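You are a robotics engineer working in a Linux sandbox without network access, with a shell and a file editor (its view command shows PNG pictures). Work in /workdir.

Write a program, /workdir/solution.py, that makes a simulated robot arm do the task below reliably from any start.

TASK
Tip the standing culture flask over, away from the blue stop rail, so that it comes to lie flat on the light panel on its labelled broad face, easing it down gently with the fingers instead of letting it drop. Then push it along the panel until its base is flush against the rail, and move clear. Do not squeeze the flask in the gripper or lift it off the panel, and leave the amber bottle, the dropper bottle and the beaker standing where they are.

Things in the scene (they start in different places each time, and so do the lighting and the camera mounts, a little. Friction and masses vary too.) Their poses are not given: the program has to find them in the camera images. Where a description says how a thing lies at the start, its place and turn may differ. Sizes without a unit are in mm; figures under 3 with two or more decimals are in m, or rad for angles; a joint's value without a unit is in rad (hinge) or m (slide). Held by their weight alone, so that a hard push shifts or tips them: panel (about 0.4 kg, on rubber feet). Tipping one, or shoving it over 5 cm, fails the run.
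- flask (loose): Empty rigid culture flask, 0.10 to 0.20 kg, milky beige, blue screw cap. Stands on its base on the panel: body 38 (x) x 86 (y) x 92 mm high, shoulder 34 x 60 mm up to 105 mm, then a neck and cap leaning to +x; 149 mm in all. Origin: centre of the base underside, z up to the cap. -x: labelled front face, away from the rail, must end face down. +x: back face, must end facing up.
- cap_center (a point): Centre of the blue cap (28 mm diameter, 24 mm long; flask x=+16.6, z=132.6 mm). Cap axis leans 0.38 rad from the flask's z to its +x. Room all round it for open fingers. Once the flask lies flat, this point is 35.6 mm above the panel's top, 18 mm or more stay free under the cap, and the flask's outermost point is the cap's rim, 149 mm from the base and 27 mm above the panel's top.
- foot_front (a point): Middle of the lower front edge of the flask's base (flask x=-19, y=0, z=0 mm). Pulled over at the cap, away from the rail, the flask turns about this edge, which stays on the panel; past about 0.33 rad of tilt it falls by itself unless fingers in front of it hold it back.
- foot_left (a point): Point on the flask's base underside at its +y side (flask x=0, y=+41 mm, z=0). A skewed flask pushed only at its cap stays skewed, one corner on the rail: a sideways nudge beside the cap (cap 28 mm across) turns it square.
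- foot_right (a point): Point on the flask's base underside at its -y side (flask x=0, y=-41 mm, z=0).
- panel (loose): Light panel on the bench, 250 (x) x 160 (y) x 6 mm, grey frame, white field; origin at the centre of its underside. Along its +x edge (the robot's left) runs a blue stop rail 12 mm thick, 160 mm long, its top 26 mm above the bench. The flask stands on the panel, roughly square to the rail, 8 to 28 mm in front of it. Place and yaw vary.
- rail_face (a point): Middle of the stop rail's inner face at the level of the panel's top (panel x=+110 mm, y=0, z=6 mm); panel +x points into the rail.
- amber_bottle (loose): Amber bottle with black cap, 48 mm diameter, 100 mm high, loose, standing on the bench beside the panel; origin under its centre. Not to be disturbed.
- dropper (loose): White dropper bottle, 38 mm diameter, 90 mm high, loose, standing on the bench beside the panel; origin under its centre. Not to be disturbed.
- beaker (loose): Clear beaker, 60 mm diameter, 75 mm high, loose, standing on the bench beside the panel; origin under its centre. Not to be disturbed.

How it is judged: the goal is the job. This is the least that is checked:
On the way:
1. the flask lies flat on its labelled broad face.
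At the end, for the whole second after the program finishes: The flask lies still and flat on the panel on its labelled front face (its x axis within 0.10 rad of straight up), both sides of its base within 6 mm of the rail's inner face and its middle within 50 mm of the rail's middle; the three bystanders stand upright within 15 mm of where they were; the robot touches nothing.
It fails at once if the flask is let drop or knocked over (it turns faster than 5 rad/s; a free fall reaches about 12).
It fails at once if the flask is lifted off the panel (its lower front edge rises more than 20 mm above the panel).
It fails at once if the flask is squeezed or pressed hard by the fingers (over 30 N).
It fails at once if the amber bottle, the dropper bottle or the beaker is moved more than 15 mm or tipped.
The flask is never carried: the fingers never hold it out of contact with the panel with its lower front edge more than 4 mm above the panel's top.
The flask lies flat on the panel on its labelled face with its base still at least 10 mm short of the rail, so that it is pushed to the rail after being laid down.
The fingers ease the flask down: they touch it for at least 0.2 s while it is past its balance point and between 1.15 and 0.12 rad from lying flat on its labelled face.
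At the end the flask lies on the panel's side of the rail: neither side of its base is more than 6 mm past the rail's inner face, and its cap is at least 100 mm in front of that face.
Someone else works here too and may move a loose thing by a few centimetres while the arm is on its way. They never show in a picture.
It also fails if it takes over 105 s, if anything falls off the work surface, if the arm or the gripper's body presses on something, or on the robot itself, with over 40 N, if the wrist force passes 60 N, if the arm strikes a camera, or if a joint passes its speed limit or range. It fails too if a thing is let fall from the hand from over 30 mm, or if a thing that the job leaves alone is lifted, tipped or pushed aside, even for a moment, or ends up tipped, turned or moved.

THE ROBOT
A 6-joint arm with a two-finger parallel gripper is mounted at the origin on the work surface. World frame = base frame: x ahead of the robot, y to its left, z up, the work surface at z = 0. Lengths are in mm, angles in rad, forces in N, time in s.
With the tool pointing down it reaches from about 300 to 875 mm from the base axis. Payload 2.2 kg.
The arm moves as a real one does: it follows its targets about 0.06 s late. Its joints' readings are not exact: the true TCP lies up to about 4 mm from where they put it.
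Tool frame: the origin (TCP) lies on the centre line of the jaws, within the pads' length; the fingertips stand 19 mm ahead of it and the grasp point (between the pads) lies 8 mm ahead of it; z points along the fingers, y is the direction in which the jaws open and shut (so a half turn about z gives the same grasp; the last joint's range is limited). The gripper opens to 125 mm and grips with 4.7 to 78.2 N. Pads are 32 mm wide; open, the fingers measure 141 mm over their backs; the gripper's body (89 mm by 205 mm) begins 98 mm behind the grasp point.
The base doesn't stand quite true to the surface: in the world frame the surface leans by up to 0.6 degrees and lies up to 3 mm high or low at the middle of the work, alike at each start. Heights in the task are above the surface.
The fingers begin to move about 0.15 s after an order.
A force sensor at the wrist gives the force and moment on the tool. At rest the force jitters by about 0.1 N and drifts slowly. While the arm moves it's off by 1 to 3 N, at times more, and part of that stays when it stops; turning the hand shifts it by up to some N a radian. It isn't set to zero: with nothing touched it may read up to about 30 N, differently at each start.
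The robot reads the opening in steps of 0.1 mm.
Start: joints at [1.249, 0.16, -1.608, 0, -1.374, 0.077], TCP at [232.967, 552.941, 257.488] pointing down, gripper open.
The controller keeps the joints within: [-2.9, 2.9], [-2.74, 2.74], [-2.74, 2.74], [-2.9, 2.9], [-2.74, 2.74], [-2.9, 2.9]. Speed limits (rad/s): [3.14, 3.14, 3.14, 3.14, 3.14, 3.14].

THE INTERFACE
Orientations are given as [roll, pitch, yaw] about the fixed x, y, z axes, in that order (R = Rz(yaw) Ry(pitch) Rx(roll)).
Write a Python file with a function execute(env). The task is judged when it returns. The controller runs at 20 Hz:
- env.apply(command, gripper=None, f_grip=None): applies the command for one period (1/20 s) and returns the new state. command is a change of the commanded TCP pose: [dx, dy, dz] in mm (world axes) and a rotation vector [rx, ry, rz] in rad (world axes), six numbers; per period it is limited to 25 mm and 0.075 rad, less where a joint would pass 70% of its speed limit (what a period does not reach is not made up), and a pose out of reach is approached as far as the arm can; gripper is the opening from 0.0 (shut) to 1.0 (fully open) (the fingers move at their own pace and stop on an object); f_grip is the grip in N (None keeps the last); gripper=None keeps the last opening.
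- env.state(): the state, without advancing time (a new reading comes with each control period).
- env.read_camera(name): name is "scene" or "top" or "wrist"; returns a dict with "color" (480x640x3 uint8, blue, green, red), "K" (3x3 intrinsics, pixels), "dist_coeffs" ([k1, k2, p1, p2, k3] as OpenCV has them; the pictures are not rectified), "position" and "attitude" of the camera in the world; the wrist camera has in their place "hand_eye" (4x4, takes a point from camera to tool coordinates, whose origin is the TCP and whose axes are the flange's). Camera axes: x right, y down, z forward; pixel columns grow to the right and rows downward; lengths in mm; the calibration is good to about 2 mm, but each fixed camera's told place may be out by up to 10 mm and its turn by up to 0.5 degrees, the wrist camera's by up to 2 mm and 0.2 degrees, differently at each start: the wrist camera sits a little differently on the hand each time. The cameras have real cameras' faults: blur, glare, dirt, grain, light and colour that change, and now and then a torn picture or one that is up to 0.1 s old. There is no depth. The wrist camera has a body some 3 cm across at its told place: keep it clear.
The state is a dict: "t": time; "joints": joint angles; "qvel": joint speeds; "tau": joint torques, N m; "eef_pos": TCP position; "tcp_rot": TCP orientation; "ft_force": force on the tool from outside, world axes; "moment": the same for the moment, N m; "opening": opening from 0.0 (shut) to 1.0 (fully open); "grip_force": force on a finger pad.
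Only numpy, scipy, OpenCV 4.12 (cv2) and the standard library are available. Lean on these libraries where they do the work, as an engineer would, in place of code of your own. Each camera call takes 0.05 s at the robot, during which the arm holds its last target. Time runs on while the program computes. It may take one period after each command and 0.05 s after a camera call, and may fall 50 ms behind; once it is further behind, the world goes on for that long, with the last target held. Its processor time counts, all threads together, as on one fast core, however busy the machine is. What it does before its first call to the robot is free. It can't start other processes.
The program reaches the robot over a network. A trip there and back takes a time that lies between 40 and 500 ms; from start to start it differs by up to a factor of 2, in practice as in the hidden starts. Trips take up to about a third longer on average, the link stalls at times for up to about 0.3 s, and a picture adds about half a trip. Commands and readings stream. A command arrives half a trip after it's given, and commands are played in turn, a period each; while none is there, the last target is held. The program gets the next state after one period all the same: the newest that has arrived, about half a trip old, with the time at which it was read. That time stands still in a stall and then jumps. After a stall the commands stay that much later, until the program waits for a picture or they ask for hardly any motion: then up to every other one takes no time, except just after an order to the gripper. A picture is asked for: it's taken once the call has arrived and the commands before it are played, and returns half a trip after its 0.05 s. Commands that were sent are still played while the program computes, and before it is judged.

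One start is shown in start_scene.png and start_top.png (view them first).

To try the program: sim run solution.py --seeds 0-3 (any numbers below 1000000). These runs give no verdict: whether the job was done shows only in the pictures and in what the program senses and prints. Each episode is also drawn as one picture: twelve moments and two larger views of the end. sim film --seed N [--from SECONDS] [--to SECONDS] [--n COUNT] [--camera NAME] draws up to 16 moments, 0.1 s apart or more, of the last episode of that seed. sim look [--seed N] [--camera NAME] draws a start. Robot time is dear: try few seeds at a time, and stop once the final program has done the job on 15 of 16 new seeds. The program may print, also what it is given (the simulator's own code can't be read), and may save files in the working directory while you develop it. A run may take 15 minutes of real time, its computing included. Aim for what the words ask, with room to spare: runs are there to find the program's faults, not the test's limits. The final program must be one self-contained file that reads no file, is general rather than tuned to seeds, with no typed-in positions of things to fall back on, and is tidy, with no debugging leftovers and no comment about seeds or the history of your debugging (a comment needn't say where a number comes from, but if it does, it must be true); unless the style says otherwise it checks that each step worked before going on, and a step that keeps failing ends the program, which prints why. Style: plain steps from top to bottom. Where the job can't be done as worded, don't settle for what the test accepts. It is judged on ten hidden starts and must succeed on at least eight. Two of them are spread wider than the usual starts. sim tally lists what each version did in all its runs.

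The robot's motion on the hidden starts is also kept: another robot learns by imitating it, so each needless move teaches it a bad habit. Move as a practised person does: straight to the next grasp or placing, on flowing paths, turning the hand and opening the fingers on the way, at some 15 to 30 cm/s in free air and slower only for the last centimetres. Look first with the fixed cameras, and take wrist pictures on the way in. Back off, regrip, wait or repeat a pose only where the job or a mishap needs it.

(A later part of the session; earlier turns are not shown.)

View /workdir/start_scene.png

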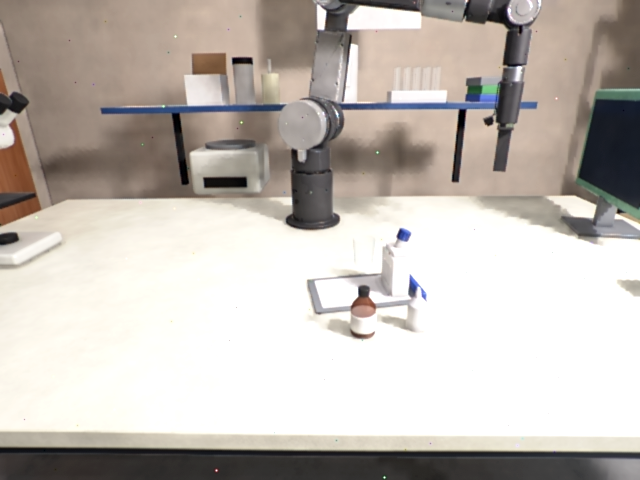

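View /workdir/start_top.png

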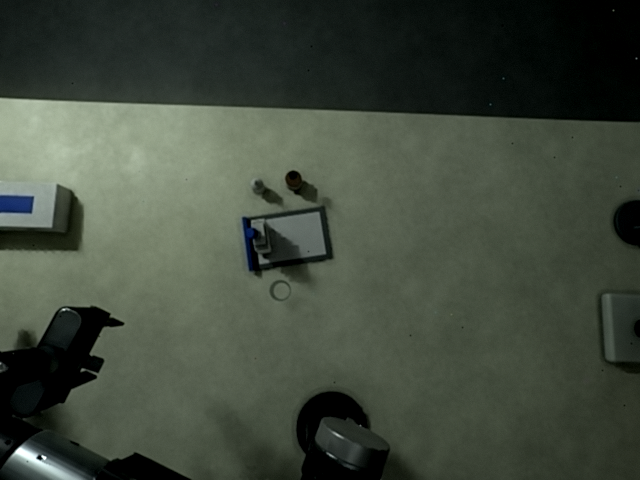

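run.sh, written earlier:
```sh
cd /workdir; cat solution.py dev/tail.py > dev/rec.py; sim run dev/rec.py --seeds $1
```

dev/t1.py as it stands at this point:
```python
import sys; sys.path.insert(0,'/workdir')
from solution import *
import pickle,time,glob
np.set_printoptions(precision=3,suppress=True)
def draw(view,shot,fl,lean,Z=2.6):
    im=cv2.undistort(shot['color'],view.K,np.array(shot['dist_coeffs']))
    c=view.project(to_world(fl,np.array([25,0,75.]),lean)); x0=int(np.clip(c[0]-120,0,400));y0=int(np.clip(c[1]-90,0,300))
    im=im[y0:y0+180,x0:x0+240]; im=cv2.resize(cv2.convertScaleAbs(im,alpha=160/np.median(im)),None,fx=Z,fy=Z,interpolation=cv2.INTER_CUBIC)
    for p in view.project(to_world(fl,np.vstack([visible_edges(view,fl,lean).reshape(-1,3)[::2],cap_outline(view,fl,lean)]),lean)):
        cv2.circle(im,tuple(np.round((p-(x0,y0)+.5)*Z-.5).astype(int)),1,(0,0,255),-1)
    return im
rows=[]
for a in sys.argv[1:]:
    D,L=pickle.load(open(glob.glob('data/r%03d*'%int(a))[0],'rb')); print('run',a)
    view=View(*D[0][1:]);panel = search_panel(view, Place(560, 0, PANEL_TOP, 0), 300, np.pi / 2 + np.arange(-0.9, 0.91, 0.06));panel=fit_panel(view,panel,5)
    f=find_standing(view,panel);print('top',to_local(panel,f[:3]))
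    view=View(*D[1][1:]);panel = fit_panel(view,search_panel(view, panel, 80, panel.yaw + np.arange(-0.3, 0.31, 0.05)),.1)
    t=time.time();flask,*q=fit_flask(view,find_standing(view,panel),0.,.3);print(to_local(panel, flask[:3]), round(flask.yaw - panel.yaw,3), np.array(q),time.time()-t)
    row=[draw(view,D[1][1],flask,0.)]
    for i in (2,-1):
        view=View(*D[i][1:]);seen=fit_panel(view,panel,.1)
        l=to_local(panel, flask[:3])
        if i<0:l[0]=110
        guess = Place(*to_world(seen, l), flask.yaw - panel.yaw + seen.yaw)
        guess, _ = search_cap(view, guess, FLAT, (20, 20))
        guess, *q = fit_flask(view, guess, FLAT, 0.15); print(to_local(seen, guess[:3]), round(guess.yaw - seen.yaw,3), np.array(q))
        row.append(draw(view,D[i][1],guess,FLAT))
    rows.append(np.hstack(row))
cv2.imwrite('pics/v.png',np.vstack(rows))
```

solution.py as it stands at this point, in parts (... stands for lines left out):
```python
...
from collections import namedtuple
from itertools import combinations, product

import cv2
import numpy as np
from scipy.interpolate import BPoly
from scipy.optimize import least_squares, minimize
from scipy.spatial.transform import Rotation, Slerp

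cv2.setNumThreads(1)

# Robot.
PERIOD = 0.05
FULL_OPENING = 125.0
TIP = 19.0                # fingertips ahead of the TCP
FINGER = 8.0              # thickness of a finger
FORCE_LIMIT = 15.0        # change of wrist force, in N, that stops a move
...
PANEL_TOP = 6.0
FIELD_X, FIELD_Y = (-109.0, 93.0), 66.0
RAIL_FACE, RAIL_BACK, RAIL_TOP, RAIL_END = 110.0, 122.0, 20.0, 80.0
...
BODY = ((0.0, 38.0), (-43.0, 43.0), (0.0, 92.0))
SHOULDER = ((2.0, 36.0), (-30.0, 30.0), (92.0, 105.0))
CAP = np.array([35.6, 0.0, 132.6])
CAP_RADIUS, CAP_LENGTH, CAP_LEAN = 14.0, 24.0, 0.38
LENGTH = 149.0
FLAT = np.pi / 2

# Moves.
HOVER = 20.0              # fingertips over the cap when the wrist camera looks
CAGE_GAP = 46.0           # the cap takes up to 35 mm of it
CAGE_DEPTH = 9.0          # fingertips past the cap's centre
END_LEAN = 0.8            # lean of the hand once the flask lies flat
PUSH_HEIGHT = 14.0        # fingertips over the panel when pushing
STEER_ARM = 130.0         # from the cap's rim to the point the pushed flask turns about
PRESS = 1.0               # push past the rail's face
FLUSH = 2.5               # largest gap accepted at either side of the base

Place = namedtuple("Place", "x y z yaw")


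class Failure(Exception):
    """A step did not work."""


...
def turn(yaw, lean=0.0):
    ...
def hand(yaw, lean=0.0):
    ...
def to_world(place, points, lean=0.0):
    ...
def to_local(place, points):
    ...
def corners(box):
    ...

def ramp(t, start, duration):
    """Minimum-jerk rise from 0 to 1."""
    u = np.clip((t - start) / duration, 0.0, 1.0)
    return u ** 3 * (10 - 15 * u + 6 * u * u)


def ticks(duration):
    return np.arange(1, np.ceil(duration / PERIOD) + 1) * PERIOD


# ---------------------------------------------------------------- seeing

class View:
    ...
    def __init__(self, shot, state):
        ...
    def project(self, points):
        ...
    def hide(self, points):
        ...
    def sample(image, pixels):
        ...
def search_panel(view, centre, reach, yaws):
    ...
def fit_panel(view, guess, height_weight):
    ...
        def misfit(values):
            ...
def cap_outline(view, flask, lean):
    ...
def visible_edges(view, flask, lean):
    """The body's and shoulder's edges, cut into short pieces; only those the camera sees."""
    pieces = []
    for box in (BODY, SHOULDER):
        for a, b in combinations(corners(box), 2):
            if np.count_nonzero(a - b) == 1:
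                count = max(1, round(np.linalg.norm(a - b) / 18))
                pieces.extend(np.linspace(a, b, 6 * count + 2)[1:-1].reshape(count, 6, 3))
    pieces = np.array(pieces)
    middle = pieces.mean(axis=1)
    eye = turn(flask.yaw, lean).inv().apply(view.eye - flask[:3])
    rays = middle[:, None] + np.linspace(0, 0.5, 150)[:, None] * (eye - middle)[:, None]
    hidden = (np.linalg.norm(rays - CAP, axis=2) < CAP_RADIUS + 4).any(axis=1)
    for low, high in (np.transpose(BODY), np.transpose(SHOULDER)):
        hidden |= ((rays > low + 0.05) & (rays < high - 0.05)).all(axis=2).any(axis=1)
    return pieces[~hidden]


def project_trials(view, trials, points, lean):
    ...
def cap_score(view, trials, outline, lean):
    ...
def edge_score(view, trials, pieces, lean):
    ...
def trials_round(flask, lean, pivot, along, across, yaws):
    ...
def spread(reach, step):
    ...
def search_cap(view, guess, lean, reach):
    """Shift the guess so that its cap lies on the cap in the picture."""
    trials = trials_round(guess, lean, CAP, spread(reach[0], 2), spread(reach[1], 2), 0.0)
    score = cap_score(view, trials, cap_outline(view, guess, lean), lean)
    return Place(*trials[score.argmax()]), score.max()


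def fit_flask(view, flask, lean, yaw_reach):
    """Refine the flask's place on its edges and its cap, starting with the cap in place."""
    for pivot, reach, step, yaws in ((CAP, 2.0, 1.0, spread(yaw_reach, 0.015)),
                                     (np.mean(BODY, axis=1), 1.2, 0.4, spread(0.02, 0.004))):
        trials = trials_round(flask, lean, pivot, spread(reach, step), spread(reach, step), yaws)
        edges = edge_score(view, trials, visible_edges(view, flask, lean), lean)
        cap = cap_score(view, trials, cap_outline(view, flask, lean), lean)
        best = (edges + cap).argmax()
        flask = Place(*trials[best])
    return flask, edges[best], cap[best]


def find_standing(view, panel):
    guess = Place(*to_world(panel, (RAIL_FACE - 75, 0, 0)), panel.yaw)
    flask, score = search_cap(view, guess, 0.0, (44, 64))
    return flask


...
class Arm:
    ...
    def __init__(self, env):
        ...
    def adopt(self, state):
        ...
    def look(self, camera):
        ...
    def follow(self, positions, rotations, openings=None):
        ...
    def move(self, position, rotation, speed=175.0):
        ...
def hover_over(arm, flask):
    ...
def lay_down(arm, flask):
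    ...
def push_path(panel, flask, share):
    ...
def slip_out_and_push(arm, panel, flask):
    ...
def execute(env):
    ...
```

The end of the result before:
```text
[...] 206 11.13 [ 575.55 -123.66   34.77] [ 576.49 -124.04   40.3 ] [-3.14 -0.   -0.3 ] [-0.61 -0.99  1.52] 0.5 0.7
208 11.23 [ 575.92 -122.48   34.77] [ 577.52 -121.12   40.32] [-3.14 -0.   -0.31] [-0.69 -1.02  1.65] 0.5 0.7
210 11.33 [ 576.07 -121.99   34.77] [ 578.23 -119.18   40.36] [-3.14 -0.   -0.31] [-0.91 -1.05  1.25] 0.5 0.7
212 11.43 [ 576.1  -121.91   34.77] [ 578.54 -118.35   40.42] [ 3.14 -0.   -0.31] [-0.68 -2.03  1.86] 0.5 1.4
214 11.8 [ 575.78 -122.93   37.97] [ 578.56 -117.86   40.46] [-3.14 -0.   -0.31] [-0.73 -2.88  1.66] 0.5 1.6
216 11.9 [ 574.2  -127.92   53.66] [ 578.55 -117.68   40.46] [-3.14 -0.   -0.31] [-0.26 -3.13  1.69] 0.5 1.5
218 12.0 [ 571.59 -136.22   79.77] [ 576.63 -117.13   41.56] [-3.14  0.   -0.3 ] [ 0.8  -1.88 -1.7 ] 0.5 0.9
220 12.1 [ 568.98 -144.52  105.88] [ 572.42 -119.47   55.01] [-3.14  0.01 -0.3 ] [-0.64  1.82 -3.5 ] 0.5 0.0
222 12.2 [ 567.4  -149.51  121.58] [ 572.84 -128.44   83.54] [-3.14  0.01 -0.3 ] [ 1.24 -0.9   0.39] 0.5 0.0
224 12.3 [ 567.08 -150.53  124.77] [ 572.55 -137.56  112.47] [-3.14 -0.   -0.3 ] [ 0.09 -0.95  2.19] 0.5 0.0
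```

```bash
cd /workdir; python3 - <<'E'
s=open('solution.py').read()
a=s.index('def find_standing')
s=s[:a]+'''def find_flask(view, guess, lean, reach):
    """The flask near a guess, standing or lying as lean says; None if it is not seen so."""
    flask, edges, cap = fit_flask(view, search_cap(view, guess, lean, reach), lean)
    print("   scores", round(edges, 2), round(cap, 3))
    return flask if edges > MIN_EDGES and cap > MIN_CAP else None


def carried(place, old_panel, new_panel):
    """The place that is to the new panel what the given one is to the old."""
    return Place(*to_world(new_panel, to_local(old_panel, place[:3])),
                 place.yaw - old_panel.yaw + new_panel.yaw)


def before_rail(panel, distance, sideways=0.0):
    return Place(*to_world(panel, (RAIL_FACE - distance, sideways, 0)), panel.yaw)


def base_gaps(panel, flask):
    """Distances from the two sides of the lying flask's base to the rail."""
    return RAIL_FACE - to_local(panel, to_world(flask, [(0, y, 0) for y in BODY[1]]))[:, 0]


def survey(arm):
    """Rough places of the panel and the standing flask from a fixed camera."""
    for camera in ("top", "top", "scene", "top", "scene"):
        view = arm.look(camera)
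        panel = search_panel(view, Place(*WORKSPACE, PANEL_TOP, 0), 320, LEFT + spread(0.9, 0.06))
        panel = fit_panel(view, panel, 5.0)
        if panel:
            return panel, search_cap(view, before_rail(panel, 66), 0.0, (26, 44))
    raise Failure("the fixed cameras do not show the panel")


def inspect(arm, panel, flask, lean, reach):
    """Places of the panel and the flask from the wrist camera; None for what is not found."""
    for _ in range(2):
        view = arm.look("wrist")
        seen = fit_panel(view, search_panel(view, panel, 72, panel.yaw + spread(0.3, 0.05)), 0.1)
        found = seen and find_flask(view, carried(flask, panel, seen), lean, reach)
        if found:
            print("   rel", to_local(seen, found[:3]).round(1), round(found.yaw - seen.yaw, 3))
            break
    return seen, found


# ---------------------------------------------------------------- moving

class Arm:
    """Streams paths to the robot and keeps track of the commanded pose."""

    def __init__(self, env):
        self.env = env
        self.adopt(env.state())

    def adopt(self, state):
        self.position = np.array(state["eef_pos"], float)
        self.rotation = Rotation.from_euler("xyz", state["tcp_rot"])

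    def look(self, camera):
        shot = self.env.read_camera(camera)
        state = self.env.state()
        self.adopt(state)
        return View(shot, state)

    def follow(self, positions, rotations, gap=None, gap_time=0.0):
        """Play one pose a period, ordering the fingers to a gap at gap_time."""
        rest = np.array(self.env.state()["ft_force"])
        for i, position in enumerate(positions):
            swing = (rotations[i] * self.rotation.inv()).as_rotvec()
            opening = gap / FULL_OPENING if gap is not None and i == round(gap_time / PERIOD) else None
            state = self.env.apply(np.append(position - self.position, swing), opening)
            self.position, self.rotation = position, rotations[i]
            if np.linalg.norm(state["ft_force"] - rest) > FORCE_LIMIT:
                raise Failure("the hand pressed on something")

    def move(self, points, rotation, gap=None, gap_time=0.0):
        """Go along the Bezier curve with these control points and come to rest."""
        points = np.vstack([self.position, points])
        duration = max(1.0, np.linalg.norm(np.diff(points, axis=0), axis=1).sum() / SPEED)
        share = ramp(ticks(duration + SETTLE), 0.0, duration)
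        self.follow(bezier(points, share), self.turn_into(rotation, share), gap, gap_time)

    def turn_into(self, rotations, share):
        """Rotations that start at the present one and merge into the given ones."""
        first = rotations if rotations.single else rotations[0]
        offset = (self.rotation * first.inv()).as_rotvec()
        return Rotation.from_rotvec((1 - share)[:, None] * offset) * rotations


def approach(arm, panel, flask):
    """Stop just short of the cap and measure the panel and the standing flask from there."""
    for attempt in range(TRIES):
        arm.move([to_world(flask, VIEWPOINT + (0, 0, 60 * attempt))], hand(flask.yaw), FULL_OPENING)
        seen, found = inspect(arm, panel, before_rail(panel, 80), 0.0, (50, 64))
        if found:
            return seen, found
        if seen:
            panel, flask = seen, before_rail(seen, 56)
    raise Failure("the wrist camera does not show the flask standing on the panel")


def lay_down(arm, flask):
    """Lower the fingers round the cap and go on along its arc until the flask lies flat."""
    away = arm.position - to_world(flask, CAP + (0, 0, TIP - CAGE_DEPTH))
    reach = max(0.8, np.linalg.norm(away) / 100)
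    t = ticks(reach + 3.0)
    tilt = FLAT * ramp(t, reach + 0.1, 2.9)
    lean = END_LEAN * tilt / FLAT
    cage = to_world(flask, CAP, tilt) + turn(flask.yaw, lean).apply((0, 0, TIP - CAGE_DEPTH))
    over, down = ramp(t, 0.0, reach), ramp(t, reach - 0.6, 1.1)
    cage += away * (1 - np.column_stack([over, over, down]))
    arm.follow(cage, arm.turn_into(hand(flask.yaw, lean), over), CAGE_GAP, reach - 0.7)


def push_path(panel, flask, share):
    """Fingertip places and headings that push the flask to the rail.

    The cap sticks to the finger, so the flask is steered square on the way,
    like a trailer that is being reversed.
    """
    base = to_local(panel, flask[:3])
    skew = flask.yaw - panel.yaw
    distance = max(RAIL_FACE - base[0], 0.0) + PRESS
    travel = share * (RUN_UP + distance) - RUN_UP
    heading = skew * np.clip(1 - travel / distance, 0, 1) ** 1.5
    drift = np.cumsum(np.diff(travel.clip(0), prepend=0.0) * np.tan(heading))
    axle = LENGTH - STEER_ARM
    axles = np.column_stack([base[0] - axle + travel, base[1] - axle * np.sin(skew) + drift,
                             np.full_like(share, PUSH_HEIGHT)])
    return to_world(panel, axles + turn(heading).apply((-STEER_ARM - FINGER, 0, 0))), panel.yaw + heading


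def push(arm, panel, flask, caged):
    """Swing the shut fingers down behind the cap, off it first if it is caged, and push."""
    t = ticks(3.3)
    path, yaw = push_path(panel, flask, ramp(t, 1.3, 2.0))
    axis, back = arm.rotation.apply((0, 0, 1)), turn(flask.yaw).apply((-1, 0, 0))
    tip = arm.position + TIP * axis
    way = [tip - 45 * axis, tip - 60 * axis + 25 * back] if caged else [path[0] + 25 * back + (0, 0, 70)]
    tips = bezier([tip, *way, path[0] + 22 * back, path[0]], ramp(t, 0.0, 1.9)) + path - path[0]
    rotations = arm.turn_into(hand(yaw), ramp(t, 0.3, 1.3))
    arm.follow(tips - rotations.apply((0, 0, TIP)), rotations, 0.0, 0.5)


def move_clear(arm, panel):
    """Back off the cap and rise to where the wrist camera sees the flask and the rail."""
    way = turn(panel.yaw).apply([(-25, 0, 0), (-20, 0, 60), (0, 0, 120)])
    arm.move(arm.position + way, arm.rotation)


# ---------------------------------------------------------------- the job

def do_job(arm):
    # 1. Find the panel and the flask from afar.
    panel, flask = survey(arm)

    # 2. Go to the cap and tip the flask over; start again if it was left standing.
    for _ in range(TRIES):
        panel, flask = approach(arm, panel, flask)
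        lay_down(arm, flask)
        seen, lying = inspect(arm, panel, flask, FLAT, (30, 30))
        if lying:
            break
        print("The flask is not seen lying; looking for it again.")
        way = turn(panel.yaw).apply([(-50, 0, 50), (-40, 0, 160)])
        arm.move(arm.position + way, hand(panel.yaw))
    else:
        raise Failure("the flask did not come to lie on the panel")

    # The upright hand, which will push, places the panel better than the leaning one.
    if np.linalg.norm(np.subtract(seen, panel)[:2]) > 15:
        panel = seen._replace(z=panel.z)
    flask = carried(lying, seen, panel)

    # 3. Push it to the rail, move clear and check that its base is flush.
    for attempt in range(TRIES):
        push(arm, panel, flask, caged=attempt == 0)
        move_clear(arm, panel)
        expected = before_rail(panel, 10, to_local(panel, flask[:3])[1])
        panel, flask = inspect(arm, panel, expected, FLAT, (50, 40))
        if not flask:
            raise Failure("the flask is not seen lying on the panel after the push")
        gaps = base_gaps(panel, flask)
        print(f"The base's sides are {gaps[0]:.1f} and {gaps[1]:.1f} mm from the rail.")
        if gaps.max() < FLUSH:
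            return
    raise Failure("the flask does not come flush against the rail")


def execute(env):
    try:
        do_job(Arm(env))
        print("Done.")
    except Failure as reason:
        print(f"Stopped: {reason}.")
'''
s=s.replace("    return Place(*trials[score.argmax()]), score.max()","    return Place(*trials[score.argmax()])")
s=s.replace("def fit_flask(view, flask, lean, yaw_reach):","def fit_flask(view, flask, lean):").replace("spread(yaw_reach, 0.015)","spread(0.3, 0.015)")
s=s.replace("    return pieces[~hidden]","    hidden |= turn(0.0, lean).apply(middle)[:, 2] < 1     # lost in the shadow on the panel\n    return pieces[~hidden]")
s=s.replace('''def ticks(''','''def bezier(points, share):
    return BPoly(np.array(points)[:, None], [0, 1])(share)


def ticks(''')
s=s.replace("Rotation, Slerp","Rotation")
s=s.replace('''HOVER = 20.0              # fingertips over the cap when the wrist camera looks
''','''TRIES = 3
SPEED = 170.0             # mean speed in free air
SETTLE = 0.1              # lets the arm catch up before a picture
VIEWPOINT = CAP + (45.0, 45.0, 56.0)    # TCP when the wrist camera measures the flask
''')
s=s.replace("STEER_ARM =","RUN_UP = 12.0             # straight approach to the cap before the push\nSTEER_ARM =")
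s=s.replace("Place = namedtuple",'''# Seeing.
WORKSPACE = (560.0, 0.0)  # middle of the part of the bench that is searched
LEFT = np.pi / 2          # the rail is on the robot's left
MIN_EDGES, MIN_CAP = 0.7, 0.05

Place = namedtuple''')
open('solution.py','w').write(s)
E
cat > dev/t1.py <<'E'
import sys; sys.path.insert(0,'/workdir')
import solution as S
from solution import *
import pickle,time,glob
np.set_printoptions(precision=3,suppress=True)
def draw(view,shot,fl,lean,Z=2.0):
    im=cv2.undistort(shot['color'],view.K,np.array(shot['dist_coeffs']))
    c=view.project(to_world(fl,np.array([25,0,75.]),lean)); x0=int(np.clip(c[0]-120,0,400));y0=int(np.clip(c[1]-90,0,300))
    im=im[y0:y0+180,x0:x0+240]; im=cv2.resize(cv2.convertScaleAbs(im,alpha=160/np.median(im)),None,fx=Z,fy=Z,interpolation=cv2.INTER_CUBIC)
    for p in view.project(to_world(fl,np.vstack([visible_edges(view,fl,lean).reshape(-1,3)[::2],cap_outline(view,fl,lean)]),lean)):
        cv2.circle(im,tuple(np.round((p-(x0,y0)+.5)*Z-.5).astype(int)),1,(0,0,255),-1)
    return im
class A:
    def __init__(s,D): s.D=list(D)
    def look(s,n): s.c=s.D.pop(0) if s.D else s.c; s.v=View(*s.c[1:]); return s.v
rows=[]
for a in sys.argv[1:]:
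    D,L=pickle.load(open(glob.glob('data/r%03d*'%int(a))[0],'rb')); print('run',a,len(D))
    arm=A(D); panel,f=survey(arm); print('   top',to_local(panel,f[:3]))
    row=[]
    try:
        t=time.time();panel,f=inspect(arm, panel, before_rail(panel, 80), 0.0, (50, 64)); print('   t',time.time()-t);row.append(draw(arm.v,arm.c[1],f,0.))
        p,l=inspect(arm, panel, f, FLAT, (30, 30)); row.append(draw(arm.v,arm.c[1],l,FLAT))
        p,l=inspect(arm, panel, before_rail(panel, 10, to_local(panel, f[:3])[1]), FLAT, (50, 40)); row.append(draw(arm.v,arm.c[1],l,FLAT)); print('   gaps',base_gaps(p,l))
    except Exception as e: print('ERR',e)
    while len(row)<3: row.append(np.zeros((360,480,3),'uint8'))
    rows.append(np.vstack(row))
cv2.imwrite('pics/v.png',np.hstack(rows[:4]))
E
bash dev/run.sh 2-5; python3 dev/t1.py 3 4 5 6 >/dev/null
```

View /workdir/pics/v.png

```text
seed 2: ran (19.33 s, 0.37 s of it while the program computed)
  peaks (forces smoothed over 0.04 s; joint_speed as a share of its limit): {'wrist_N': 2.4, 'joint_speed': 0.4}
  printed:
       panel [617.504 -73.565   6.043   1.268] 160 156 0.49
       panel [599.975 -76.484   8.176   1.268] 150 121 0.36
       scores 1.33 0.215
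       rel [57.1 10.5 -0. ] -0.087
       panel [595.74  -89.223  14.122   1.272] 100 91 0.11
       scores 1.18 0.072
       rel [71.   9.2  0. ] -0.092
       panel [600.836 -74.174   4.895   1.266] 137 127 0.06
       scores 2.1 0.146
       rel [108.1  19.3   0. ] 0.056
    The base's sides are -0.6 and 4.3 mm from the rail.
       panel [600.913 -74.063   4.552   1.265] 117 110 0.05
       scores 1.96 0.156
       rel [110.4  19.6   0. ] 0.011
    The base's sides are -0.9 and 0.1 mm from the rail.
    Done.
    saved r003_29662
seed 3: ran (25.75 s, 0.52 s of it while the program computed)
  peaks (forces smoothed over 0.04 s; joint_speed as a share of its limit): {'wrist_N': 2.2, 'joint_speed': 0.46}
  printed:
       panel [483.738  43.888   5.996   1.636] 160 161 0.26
       panel [477.9    48.51    8.964   1.637] 146 123 0.15
       scores 1.25 0.135
       rel [51.3 -0.9  0. ] -0.07
       panel [444.916  94.472   8.913   1.527] 33 13 0.9
    The flask is not seen lying; looking for it again.
       panel [478.442  48.366   7.962   1.633] 146 141 0.39
       scores 0.72 0.062
       rel [ 68.9 -57.7   0. ] 0.26
       panel [477.663  48.561   7.803   1.638] 55 56 0.13
       scores 0.81 0.004
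       panel [477.869  47.766   7.772   1.636] 53 54 0.14
       scores 0.81 0.01
    The flask is not seen lying; looking for it again.
       panel [477.881  49.04    9.624   1.632] 124 102 0.25
       scores 1.0 0.059
       rel [77.  22.9  0. ] -0.29
       panel [477.294  90.917   7.802   1.637] 61 49 0.15
       scores 0.75 0.004
       panel [477.174  91.515   7.507   1.637] 60 48 0.19
       scores 0.75 0.005
    The flask is not seen lying; looking for it again.
    Stopped: the flask did not come to lie on the panel.
    saved r005_42225
seed 4: ran (24.17 s, 0.33 s of it while the program computed)
  peaks (forces smoothed over 0.04 s; joint_speed as a share of its limit): {'wrist_N': 43.51, 'joint_speed': 0.57}
  printed:
       panel [586.14   10.197   5.984   1.251] 160 146 0.4
       panel [590.669   8.22    7.493   1.264] 152 118 0.32
       scores 1.5 0.21
       rel [57.6 -4.5 -0. ] -0.044
       panel [607.67   63.176   7.435   1.266] 39 39 0.06
       scores 1.0 0.019
       panel [607.703  63.451   7.045   1.266] 39 39 0.07
       scores 0.87 0.016
    The flask is not seen lying; looking for it again.
       panel [590.845   8.531   7.687   1.262] 144 121 0.33
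       scores 0.87 0.062
       rel [71.7 15.2 -0. ] 0.285
    The flask is not seen lying; looking for it again.
       panel [591.302   8.098   7.231   1.261] 149 116 0.48
       scores 0.96 0.056
       rel [ 78.  -24.2   0. ] -0.262
    Stopped: the hand pressed on something.
    saved r004_16668
seed 5: ran (28.22 s, 0.82 s of it while the program computed)
  peaks (forces smoothed over 0.04 s; joint_speed as a share of its limit): {'wrist_N': 2.73, 'joint_speed': 0.62}
  printed:
       panel [478.842 113.662   5.98    1.407] 160 161 0.36
       panel [477.016 111.386   8.944   1.412] 145 115 0.17
       scores 1.27 0.107
       rel [51.6 -2.9 -0. ] -0.146
       panel [486.869 171.196   5.797   1.417] 56 52 0.11
       scores 1.09 0.008
       panel [486.92  171.509   5.767   1.417] 55 53 0.13
       scores 1.08 0.009
    The flask is not seen lying; looking for it again.
       panel [477.466 110.683   7.492   1.41 ] 144 130 0.31
       scores 1.0 0.06
       rel [67.8 32.3  0. ] -0.213
       panel [485.274 156.828   5.339   1.414] 50 43 0.25
       scores 0.59 0.001
       panel [485.09  156.424   5.047   1.414] 52 47 0.19
       scores 0.61 0.0
    The flask is not seen lying; looking for it again.
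       panel [477.748 110.841   8.243   1.41 ] 150 135 0.39
       scores 0.9 0.044
       panel [477.11  110.566   7.999   1.41 ] 151 122 0.4
       scores 0.87 0.039
       panel [477.066 110.093   7.379   1.408] 151 152 0.3
       scores 1.0 0.035
       panel [476.973 110.007   7.34    1.409] 151 151 0.3
       scores 0.98 0.06
       rel [71.2 42.4 -0. ] -0.29
       panel [487.43  153.851   6.584   1.375] 45 15 1.38
       panel [487.785 153.981   6.101   1.371] 48 15 1.33
    The flask is not seen lying; looking for it again.
    Stopped: the flask did not come to lie on the panel.
    saved r006_26911
seed 2 drawn, picture: /workdir/pics/film_7_2.png
seed 3 drawn, picture: /workdir/pics/film_7_3.png
seed 4 drawn, picture: /workdir/pics/film_7_4.png
seed 5 drawn, picture: /workdir/pics/film_7_5.png
4 run
```

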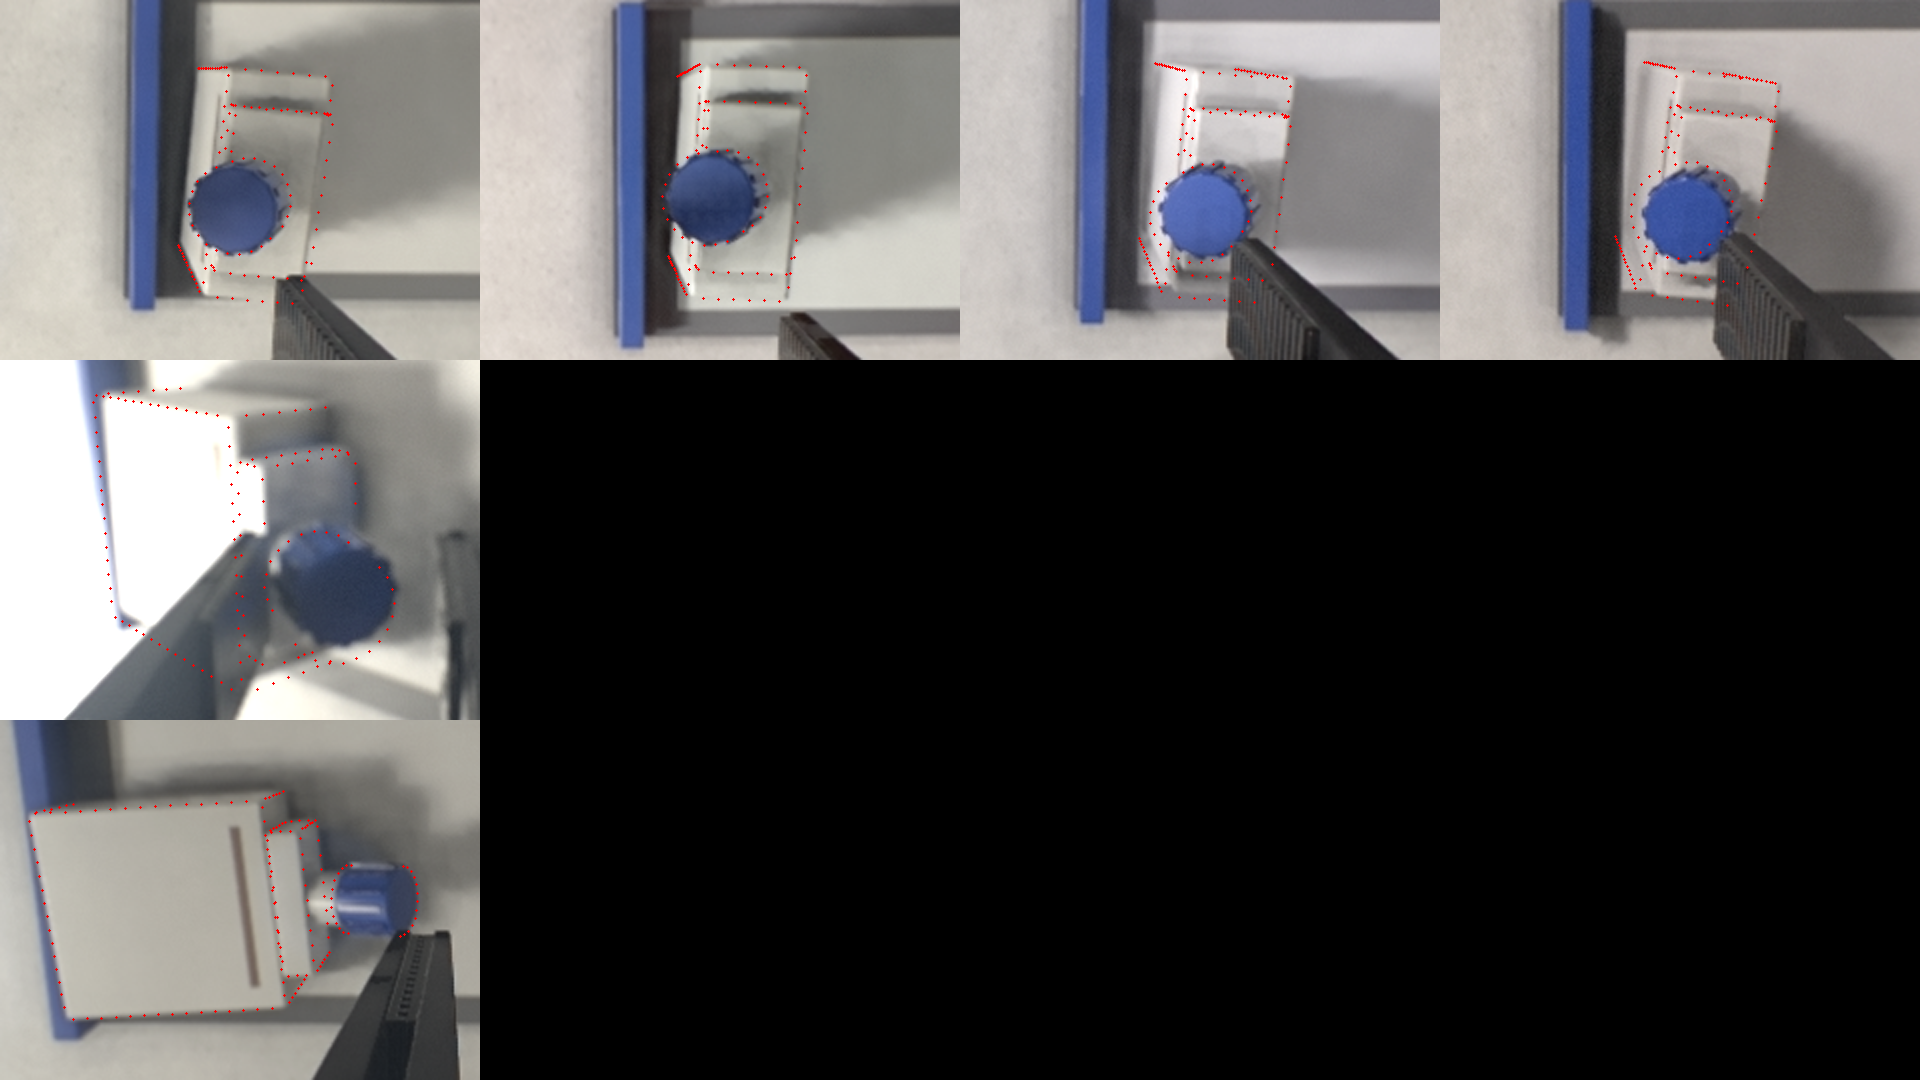

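```bash
cd /workdir; cat > dev/cal.py <<'E'
import sys; sys.path.insert(0,'/workdir')
import solution as S
from solution import *
import pickle,glob
np.set_printoptions(precision=2,suppress=True,linewidth=170)
S.print=lambda *a:None
def meas(view,place,a,b,inw,img):
    m=np.linspace(a,b,40)[3:-3]; off=np.arange(-4,4.01,.1)
    P=m[:,None]+off[:,None]*np.array(inw,float)
    px=view.project(to_world(place,P.reshape(-1,3))).reshape(len(m),-1,2)
    ok=view.sample(view.clear,px).min(1)>.5
    if ok.sum()<4: return np.nan
    g=np.gradient(cv2.GaussianBlur(view.sample(img,px),(0,0),sigmaX=5,sigmaY=.01),axis=1)[ok]
    return np.median(off[g.argmax(1)])*sum(inw)
for f in sorted(glob.glob('data/r*')):
    D,L=pickle.load(open(f,'rb')); print(f)
    v=View(*D[0][1:]);p=fit_panel(v,search_panel(v, Place(560, 0, 6, 0), 320, LEFT + spread(0.9, 0.06)),5)
    v=View(*D[1][1:]);p=fit_panel(v,search_panel(v,p,72,p.yaw+spread(.3,.05)),.1)
    for n,c,s in D[1:]:
        v=View(c,s);q=fit_panel(v,p,.02)
        if not q: print('none');continue
        lin=np.exp(v.light)
        r=[meas(v,q,(-109,-66,0),(40,-66,0),(0,1,0),v.light),meas(v,q,(-109,66,0),(40,66,0),(0,-1,0),v.light),meas(v,q,(-109,-66,0),(-109,66,0),(1,0,0),v.light),meas(v,q,(93,-66,0),(93,-48,0),(-1,0,0),v.light),
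        meas(v,q,(122,-80,20),(122,80,20),(-1,0,0),v.blue),meas(v,q,(110,-80,20),(110,80,20),(1,0,0),v.blue),meas(v,q,(110,-80,0),(110,-50,0),(1,0,0),v.blue),meas(v,q,(112,-80,20),(120,-80,20),(0,1,0),v.blue),meas(v,q,(112,80,20),(120,80,20),(0,-1,0),v.blue),meas(v,q,(-125,-66,0),(-125,66,0),(-1,0,0),v.light)]
        print(np.array(q),'eye',to_local(q,v.eye).round(),'tilt %.1f'%np.arccos(-Rotation.from_euler('xyz',s['tcp_rot']).as_matrix()[2,2]),np.array(r))
E
python3 dev/cal.py
python3 - <<'E'
import pickle,glob,cv2,numpy as np
im=[]
for a in (3,4,5,6):
    D,L=pickle.load(open(glob.glob('/workdir/data/r%03d*'%a)[0],'rb'))
    im.append(np.vstack([D[i][1]['color'][40:380,60:540] for i in (1,2)]))
cv2.imwrite('/workdir/pics/v.png',np.hstack(im))
E
```

View /workdir/pics/v.png

```text
data/r001_14805.pkl
[501.82  16.86   7.59   1.91] eye [ 90. -77. 379.] tilt 0.0 [ 0.1  -0.8  -0.1  -0.8   0.2  -0.5   0.5  -0.25 -1.6  -0.  ]
[501.69  22.58   7.33   1.91] eye [-239.  -73.  159.] tilt 0.8 [ 0.   2.3  0.   2.8 -0.6 -2.7  3.   1.3  0.1 -3.5]
[502.8   19.17   7.59   1.91] eye [-64. -73. 219.] tilt 0.0 [ 0.     nan  0.   -1.4    nan   nan   nan   nan   nan -0.25]
[497.49  20.12   4.07   1.91] eye [-95. -78. 311.] tilt 0.0 [ 0.    0.2   0.   -0.2  -0.1  -1.05  1.1  -0.1    nan -0.6 ]
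data/r002_29662.pkl
[599.72 -75.72   7.78   1.27] eye [ 92. -79. 379.] tilt 0.0 [ 0.   -0.65 -0.1  -0.3   0.05  0.1   0.95 -0.9  -2.2  -3.  ]
[603.74 -66.5    4.38   1.27] eye [-236.  -61.  163.] tilt 0.8 [ 0.    1.5   0.    2.6  -0.6  -2.8   2.8   0.55  1.3   3.3 ]
[602.09 -73.2    7.77   1.27] eye [-65. -62. 219.] tilt 0.0 [ 0.   nan  0.  -1.4  nan  nan  nan  nan  nan -2.9]
[597.43 -72.37   2.29   1.26] eye [-93. -66. 314.] tilt 0.0 [-0.1   0.2   0.    0.1   0.05 -0.3   1.   -0.3  -0.7  -3.1 ]
data/r003_29662.pkl
[599.98 -76.48   8.19   1.27] eye [139. -35. 379.] tilt 0.0 [ 0.3  -0.6  -0.2  -0.3   1.05 -0.1  -1.55  0.3  -2.3  -2.9 ]
[604.37 -66.93   5.12   1.27] eye [-243.  -34.  164.] tilt 0.8 [-0.1  1.6  0.   1.8 -1.5 -2.9  2.8  0.9  nan  3.7]
[600.84 -74.17   4.88   1.27] eye [-65. -61. 341.] tilt 0.0 [ 0.    0.1   0.    0.1  -0.15  0.05  1.3  -0.2  -1.2  -3.  ]
[600.91 -74.06   4.55   1.27] eye [-62. -53. 339.] tilt 0.0 [ 0.   -0.    0.    0.2   1.45 -0.05  1.05  0.1  -1.1  -2.9 ]
data/r004_16668.pkl
[590.67   8.23   7.51   1.26] eye [129. -32. 379.] tilt 0.0 [ 0.2 -0.3 -0.2 -0.6  0.7 -1.2 -2.2  0.5 -2.3 -3. ]
[593.44  17.86   4.31   1.27] eye [-239.  -63.  164.] tilt 0.8 [ 0.    2.5   0.    2.75 -0.9  -2.8   3.    1.5    nan -3.2 ]
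[593.26  17.55   4.08   1.27] eye [-239.  -63.  164.] tilt 0.8 [ 0.    2.45  0.1   2.8  -1.5  -2.8   2.9   1.6    nan -3.3 ]
[590.85   8.53   7.69   1.26] eye [121. -33. 374.] tilt 0.0 [ 0.2  -0.5  -0.4  -0.7   0.25 -1.15 -1.8   0.6  -2.2  -2.9 ]
none
[589.48  19.25  -1.06   1.26] eye [-190. -137.  170.] tilt 0.8 [ 0.    2.1   0.    2.9  -1.15 -1.8  -3.3  -1.2   0.55 -1.5 ]
[591.33   8.42   7.66   1.26] eye [141.   9. 374.] tilt 0.0 [ 0.2 -0.6 -0.4 -0.5  1.  -1.1 -2.8  1.  -1.6 -0.4]
data/r005_42225.pkl
[477.9   48.51   8.96   1.64] eye [135. -59. 378.] tilt 0.0 [ 0.1  -0.7  -0.1  -0.6   0.35 -1.   -2.3   0.2  -2.7  -2.9 ]
[478.23  57.49   3.85   1.64] eye [-246.  -50.  166.] tilt 0.8 [-0.15  2.8   0.    2.7  -1.   -3.15  3.    0.65   nan  3.8 ]
[478.19  57.33   3.66   1.64] eye [-246.  -50.  166.] tilt 0.8 [-0.1   2.8   0.    2.7  -1.5  -3.2   3.    0.45   nan  3.9 ]
[478.44  48.37   7.97   1.63] eye [115. -30. 375.] tilt 0.0 [ 0.2 -0.5 -0.2 -0.3  0.5 -0.8 -0.9  1.1 -1.4 -3. ]
[478.74  46.22   8.9    1.64] eye [-186. -199.  161.] tilt 0.8 [ 0.     nan   nan  2.8  -0.45 -1.5   2.9  -1.85   nan   nan]
[478.89  45.48   8.84   1.64] eye [-185. -199.  160.] tilt 0.8 [ 0.     nan   nan  2.8  -0.65 -0.6   2.9  -1.75   nan   nan]
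[477.87  49.08   9.7    1.63] eye [138. -66. 373.] tilt 0.0 [ 0.   nan -0.1 -0.8  0.2 -1.5 -2.7  0.8 -2.4 -2.7]
[479.99  55.33   6.57   1.64] eye [-221.   40.  164.] tilt 0.8 [-0.3   0.6   0.1   4.   -2.6   4.    1.    1.05   nan -3.4 ]
none
data/r006_26911.pkl
[477.02 111.39   8.94   1.41] eye [133. -62. 378.] tilt 0.0 [ 0.1 -1.  -0.1 -0.6  0.1 -1.8 -2.9  0.6 -2.9 -0.7]
[479.59 120.39   2.69   1.42] eye [-249.  -31.  168.] tilt 0.8 [-0.1   2.35  0.    2.9  -1.4  -3.    2.8   2.4    nan  2.5 ]
[479.62 120.46   2.42   1.42] eye [-249.  -30.  167.] tilt 0.8 [-0.1   2.4   0.    2.95 -1.05 -2.95  2.8   2.8    nan  3.55]
[477.47 110.68   7.49   1.41] eye [112. -38. 376.] tilt 0.0 [ 0.2 -0.7 -0.3 -0.1  0.3 -1.4 -1.4  1.1 -2.1 -2.3]
none
none
[477.75 110.84   8.25   1.41] eye [125.  -7. 373.] tilt 0.0 [ 0.3 -0.7 -0.3 -0.5 -0.  -1.6 -2.4  1.6 -1.7 -0.7]
[477.11 110.57   8.     1.41] eye [126.  -7. 374.] tilt 0.0 [ 0.3  -0.75 -0.3  -0.5   0.3  -1.6  -2.4   1.6  -1.8  -0.6 ]
[477.07 110.09   7.35   1.41] eye [120. -26. 436.] tilt 0.0 [ 0.25 -0.6  -0.3  -0.1   0.1  -1.6  -1.9   1.8  -1.35 -1.9 ]
[476.97 110.01   7.35   1.41] eye [120. -26. 436.] tilt 0.0 [ 0.3  -0.6  -0.3  -0.2   0.2  -1.4  -1.9   1.7  -1.4  -1.85]
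[479.61 120.59   2.41   1.43] eye [-231.   60.  166.] tilt 0.8 [-1.5   0.3   0.05 -2.4  -1.05 -3.5  -0.85 -0.7    nan  4.  ]
[479.57 120.55   2.1    1.43] eye [-231.   60.  166.] tilt 0.8 [-1.6   0.3   0.1  -0.85 -1.4  -3.4  -2.3  -0.55   nan  4.  ]
```

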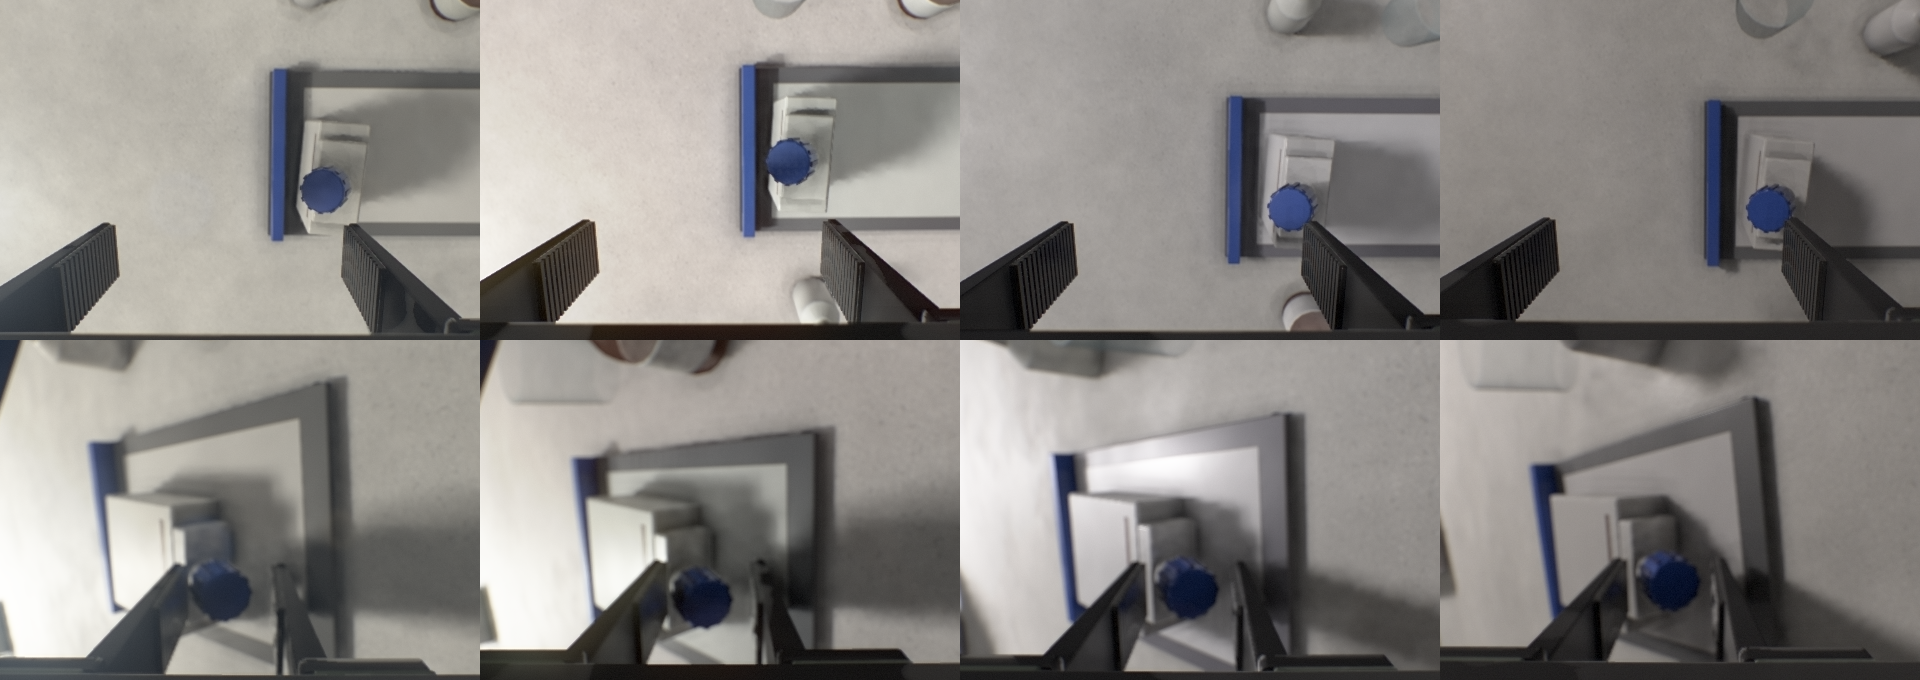

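```bash
cd /workdir; cat > dev/cal2.py <<'E'
import sys; sys.path.insert(0,'/workdir')
import solution as S
from solution import *
import pickle,glob
np.set_printoptions(precision=2,suppress=True,linewidth=170)
S.print=lambda *a:None
# edges: a,b,inward,channel,dim index
E=[((-109,-66,0),(85,-66,0),(0,1,0),0,0),((-109,66,0),(40,66,0),(0,-1,0),0,0),((-109,-66,0),(-109,66,0),(1,0,0),0,1),((93,-66,0),(93,-50,0),(-1,0,0),0,2),
((122,-80,20),(122,80,20),(-1,0,0),1,3),((112,-80,20),(120,-80,20),(0,1,0),1,4),((112,80,20),(120,80,20),(0,-1,0),1,4)]
obs=[]
for f in sorted(glob.glob('data/r*')):
    D,L=pickle.load(open(f,'rb'))
    v=View(*D[0][1:]);p=fit_panel(v,search_panel(v, Place(560, 0, 6, 0), 320, LEFT + spread(0.9, 0.06)),5)
    v=View(*D[1][1:]);p=fit_panel(v,search_panel(v,p,72,p.yaw+spread(.3,.05)),.1)
    for k,(n,c,s) in enumerate(D[1:5]):
        v=View(c,s);q=fit_panel(v,p,.02)
        if not q or to_local(q,v.eye)[2]<150 or 200<to_local(q,v.eye)[2]<250: continue
        rows=[]
        for e,(a,b,inw,ch,di) in enumerate(E):
            nn=max(6,int(np.linalg.norm(np.subtract(a,b))/4))
            m=np.linspace(a,b,nn+4)[2:-2]; px=v.project(to_world(q,m)); nrm=(px[-1]-px[0])[::-1]*(1,-1); nrm/=np.linalg.norm(nrm)
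            nrm*=np.sign(nrm@(v.project(to_world(q,m[0]+inw))-px[0]))
            off=np.arange(-5,5.01,.1); sc=px[:,None]+off[:,None]*nrm
            img=np.exp(v.light) if ch==0 else v.blue
            pr=v.sample(img,sc); g=np.gradient(cv2.GaussianBlur(pr,(0,0),sigmaX=6,sigmaY=.01),axis=1)
            ok=(v.sample(v.clear,sc).min(1)>.5)&(pr[:,-1]>pr[:,0]+(.15*pr[:,0] if ch==0 else .15))&(abs(off[g.argmax(1)])<4)
            for i in np.where(ok)[0]: rows.append([*m[i],*inw,di,*nrm,px[i]@nrm+off[g[i].argmax()],e])
        obs.append((f,v,q,np.array(rows)))
def res1(x,d,v,q,r):
    P=r[:,:3]-r[:,3:6]*d[r[:,6].astype(int)][:,None]
    W=Rotation.from_rotvec([x[4],x[5],0]).apply(turn(x[3]).apply(P))+x[:3]
    return (v.project(W)*r[:,7:9]).sum(1)-r[:,9]
def res(X):
    d=X[:5]; return np.concatenate([res1(X[5+6*i:11+6*i],d,v,q,r) for i,(f,v,q,r) in enumerate(obs)]+[d[[1]]*0.3,d[[3]]*0.3,d[[4]]*.3])
X=np.r_[np.zeros(5),np.concatenate([[*q,0,0] for f,v,q,r in obs])]
X=least_squares(res,X,loss='soft_l1',f_scale=.2,x_scale='jac',max_nfev=40).x
print('grow',X[:5])
for i,(f,v,q,r) in enumerate(obs):
    x=X[5+6*i:11+6*i];e=res1(x,X[:5],v,q,r)
    print(f[5:9],to_local(q,v.eye).round(),x[:4],np.degrees(x[4:]),np.array([np.median(e[r[:,10]==k]) if (r[:,10]==k).any() else np.nan for k in range(7)]),np.median(abs(e)).round(2))
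for f in sorted(glob.glob('data/r*')):
    c=pickle.load(open(f,'rb'))[0][1][1];print(np.array(c['K']).ravel()[[0,4,2,5]],np.array(c['dist_coeffs'])*100,np.array(c['hand_eye'])[:3,3],np.array(c['hand_eye'])[:3,2]*100)
E
python3 dev/cal2.py
```

```text
grow [ 5.29  6.9  10.05 13.57  6.54]
r001 [ 90. -77. 379.] [499.11   4.78 -26.24   1.91] [-0.18 -0.05] [-0.08 -0.3   0.05 -0.39  0.08  0.77  0.11] 0.1
r001 [-239.  -73.  159.] [490.82  35.04  -3.34   1.92] [-0.21 -0.23] [ 0.02  0.12  0.02  0.8   0.01 -1.02 -0.93] 0.13
r001 [-95. -78. 311.] [489.44  23.57 -22.4    1.91] [-0.32  0.46] [-0.03 -0.01 -0.01  0.01  0.03  0.07   nan] 0.05
r002 [ 92. -79. 379.] [590.09 -83.92 -26.48   1.27] [-0.4  0. ] [-0.04  0.03 -0.    0.13 -0.01  1.22 -0.05] 0.07
r002 [-236.  -61.  163.] [602.88 -51.58  -5.75   1.27] [-0.69 -0.49] [ 0.03  0.04 -0.01 -0.11  0.07 -0.44   nan] 0.07
r002 [-93. -66. 314.] [593.96 -65.18 -23.85   1.26] [-0.04  0.51] [-0.01 -0.06 -0.01 -0.01 -0.    0.57  0.15] 0.05
r003 [139. -35. 379.] [592.85 -89.73 -26.43   1.27] [-0.7  -0.01] [-0.04 -0.05  0.02 -0.01  0.49  0.19  0.05] 0.06
r003 [-243.  -34.  164.] [606.06 -50.47  -6.55   1.27] [-0.26  0.01] [ 0.02  0.02 -0.02 -0.71  0.11 -0.65   nan] 0.09
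r003 [-65. -61. 341.] [597.04 -69.39 -24.11   1.27] [-0.32  0.12] [ 0.    0.02  0.    0.14 -0.06  0.48  0.11] 0.04
r003 [-62. -53. 339.] [597.69 -69.76 -24.13   1.27] [-0.16  0.18] [-0.04  0.02  0.    0.14 -0.02  0.29  0.03] 0.04
r004 [129. -32. 379.] [584.    -4.17 -27.14   1.26] [-0.7   0.03] [ 0.    0.02 -0.02 -0.41  0.15  0.03 -0.1 ] 0.06
r004 [-239.  -63.  164.] [592.29  32.29  -5.57   1.27] [-0.95 -0.63] [ 0.03  0.06 -0.01  0.19 -0.1  -1.11   nan] 0.15
r004 [-239.  -63.  164.] [592.06  31.81  -5.75   1.27] [-1.02 -0.72] [ 0.05  0.09 -0.01  0.28 -0.06 -1.23   nan] 0.14
r004 [121. -33. 374.] [584.13  -3.37 -26.59   1.26] [-0.66  0.01] [-0.    0.04 -0.02 -0.26 -0.01  0.09 -0.11] 0.07
r005 [135. -59. 378.] [474.    33.33 -26.36   1.64] [-0.65  0.05] [-0.01  0.01  0.   -0.12  0.11  0.08 -0.02] 0.06
r005 [-246.  -50.  166.] [472.76  74.14  -8.38   1.65] [-0.76  2.01] [ 0.03 -0.    0.09  3.41 -0.18 -0.13   nan] 0.59
r005 [-246.  -50.  166.] [472.82  73.73  -8.36   1.64] [-0.83  1.89] [-0.08  0.02  0.04  3.25 -0.16 -0.17   nan] 0.6
r005 [115. -30. 375.] [476.63  35.53 -26.1    1.63] [-0.6  -0.02] [ 0.01 -0.04 -0.   -0.07  0.07  0.01  0.1 ] 0.07
r006 [133. -62. 378.] [469.44  97.41 -27.5    1.41] [-0.96 -0.21] [-0.01 -0.03  0.01 -0.18  0.05  0.02  0.03] 0.05
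r006 [-249.  -31.  168.] [478.76 136.38  -8.26   1.42] [-0.48 -0.23] [ 0.02  0.02  0.    2.48 -0.02 -2.2    nan] 0.13
r006 [-249.  -30.  167.] [478.78 136.39  -8.42   1.42] [-0.48 -0.18] [ 0.04  0.05  0.04  2.49 -0.04 -2.76   nan] 0.12
r006 [112. -38. 376.] [472.23  98.79 -27.27   1.41] [-0.81 -0.09] [ 0.01  0.02 -0.01  0.05  0.03 -0.09 -0.04] 0.06
[388.57 388.52 314.81 244.15] [-4.98  5.19 -0.03  0.08 -1.52] [  71.19   15.47 -185.86] [-22.12  -0.01  97.52]
[388.57 388.52 314.81 244.15] [-4.98  5.19 -0.03  0.08 -1.52] [  71.19   15.47 -185.85] [-22.12  -0.01  97.52]
[388.57 388.52 314.81 244.15] [-4.98  5.19 -0.03  0.08 -1.52] [  71.19   15.47 -185.85] [-22.12  -0.01  97.52]
[388.57 388.52 314.81 244.15] [-4.98  5.19 -0.03  0.08 -1.52] [  71.19   15.47 -185.86] [-22.12  -0.01  97.52]
[388.57 388.52 314.81 244.15] [-4.98  5.19 -0.03  0.08 -1.52] [  71.19   15.47 -185.86] [-22.12  -0.01  97.52]
[388.57 388.52 314.81 244.15] [-4.98  5.19 -0.03  0.08 -1.52] [  71.19   15.47 -185.86] [-22.12  -0.01  97.52]
```

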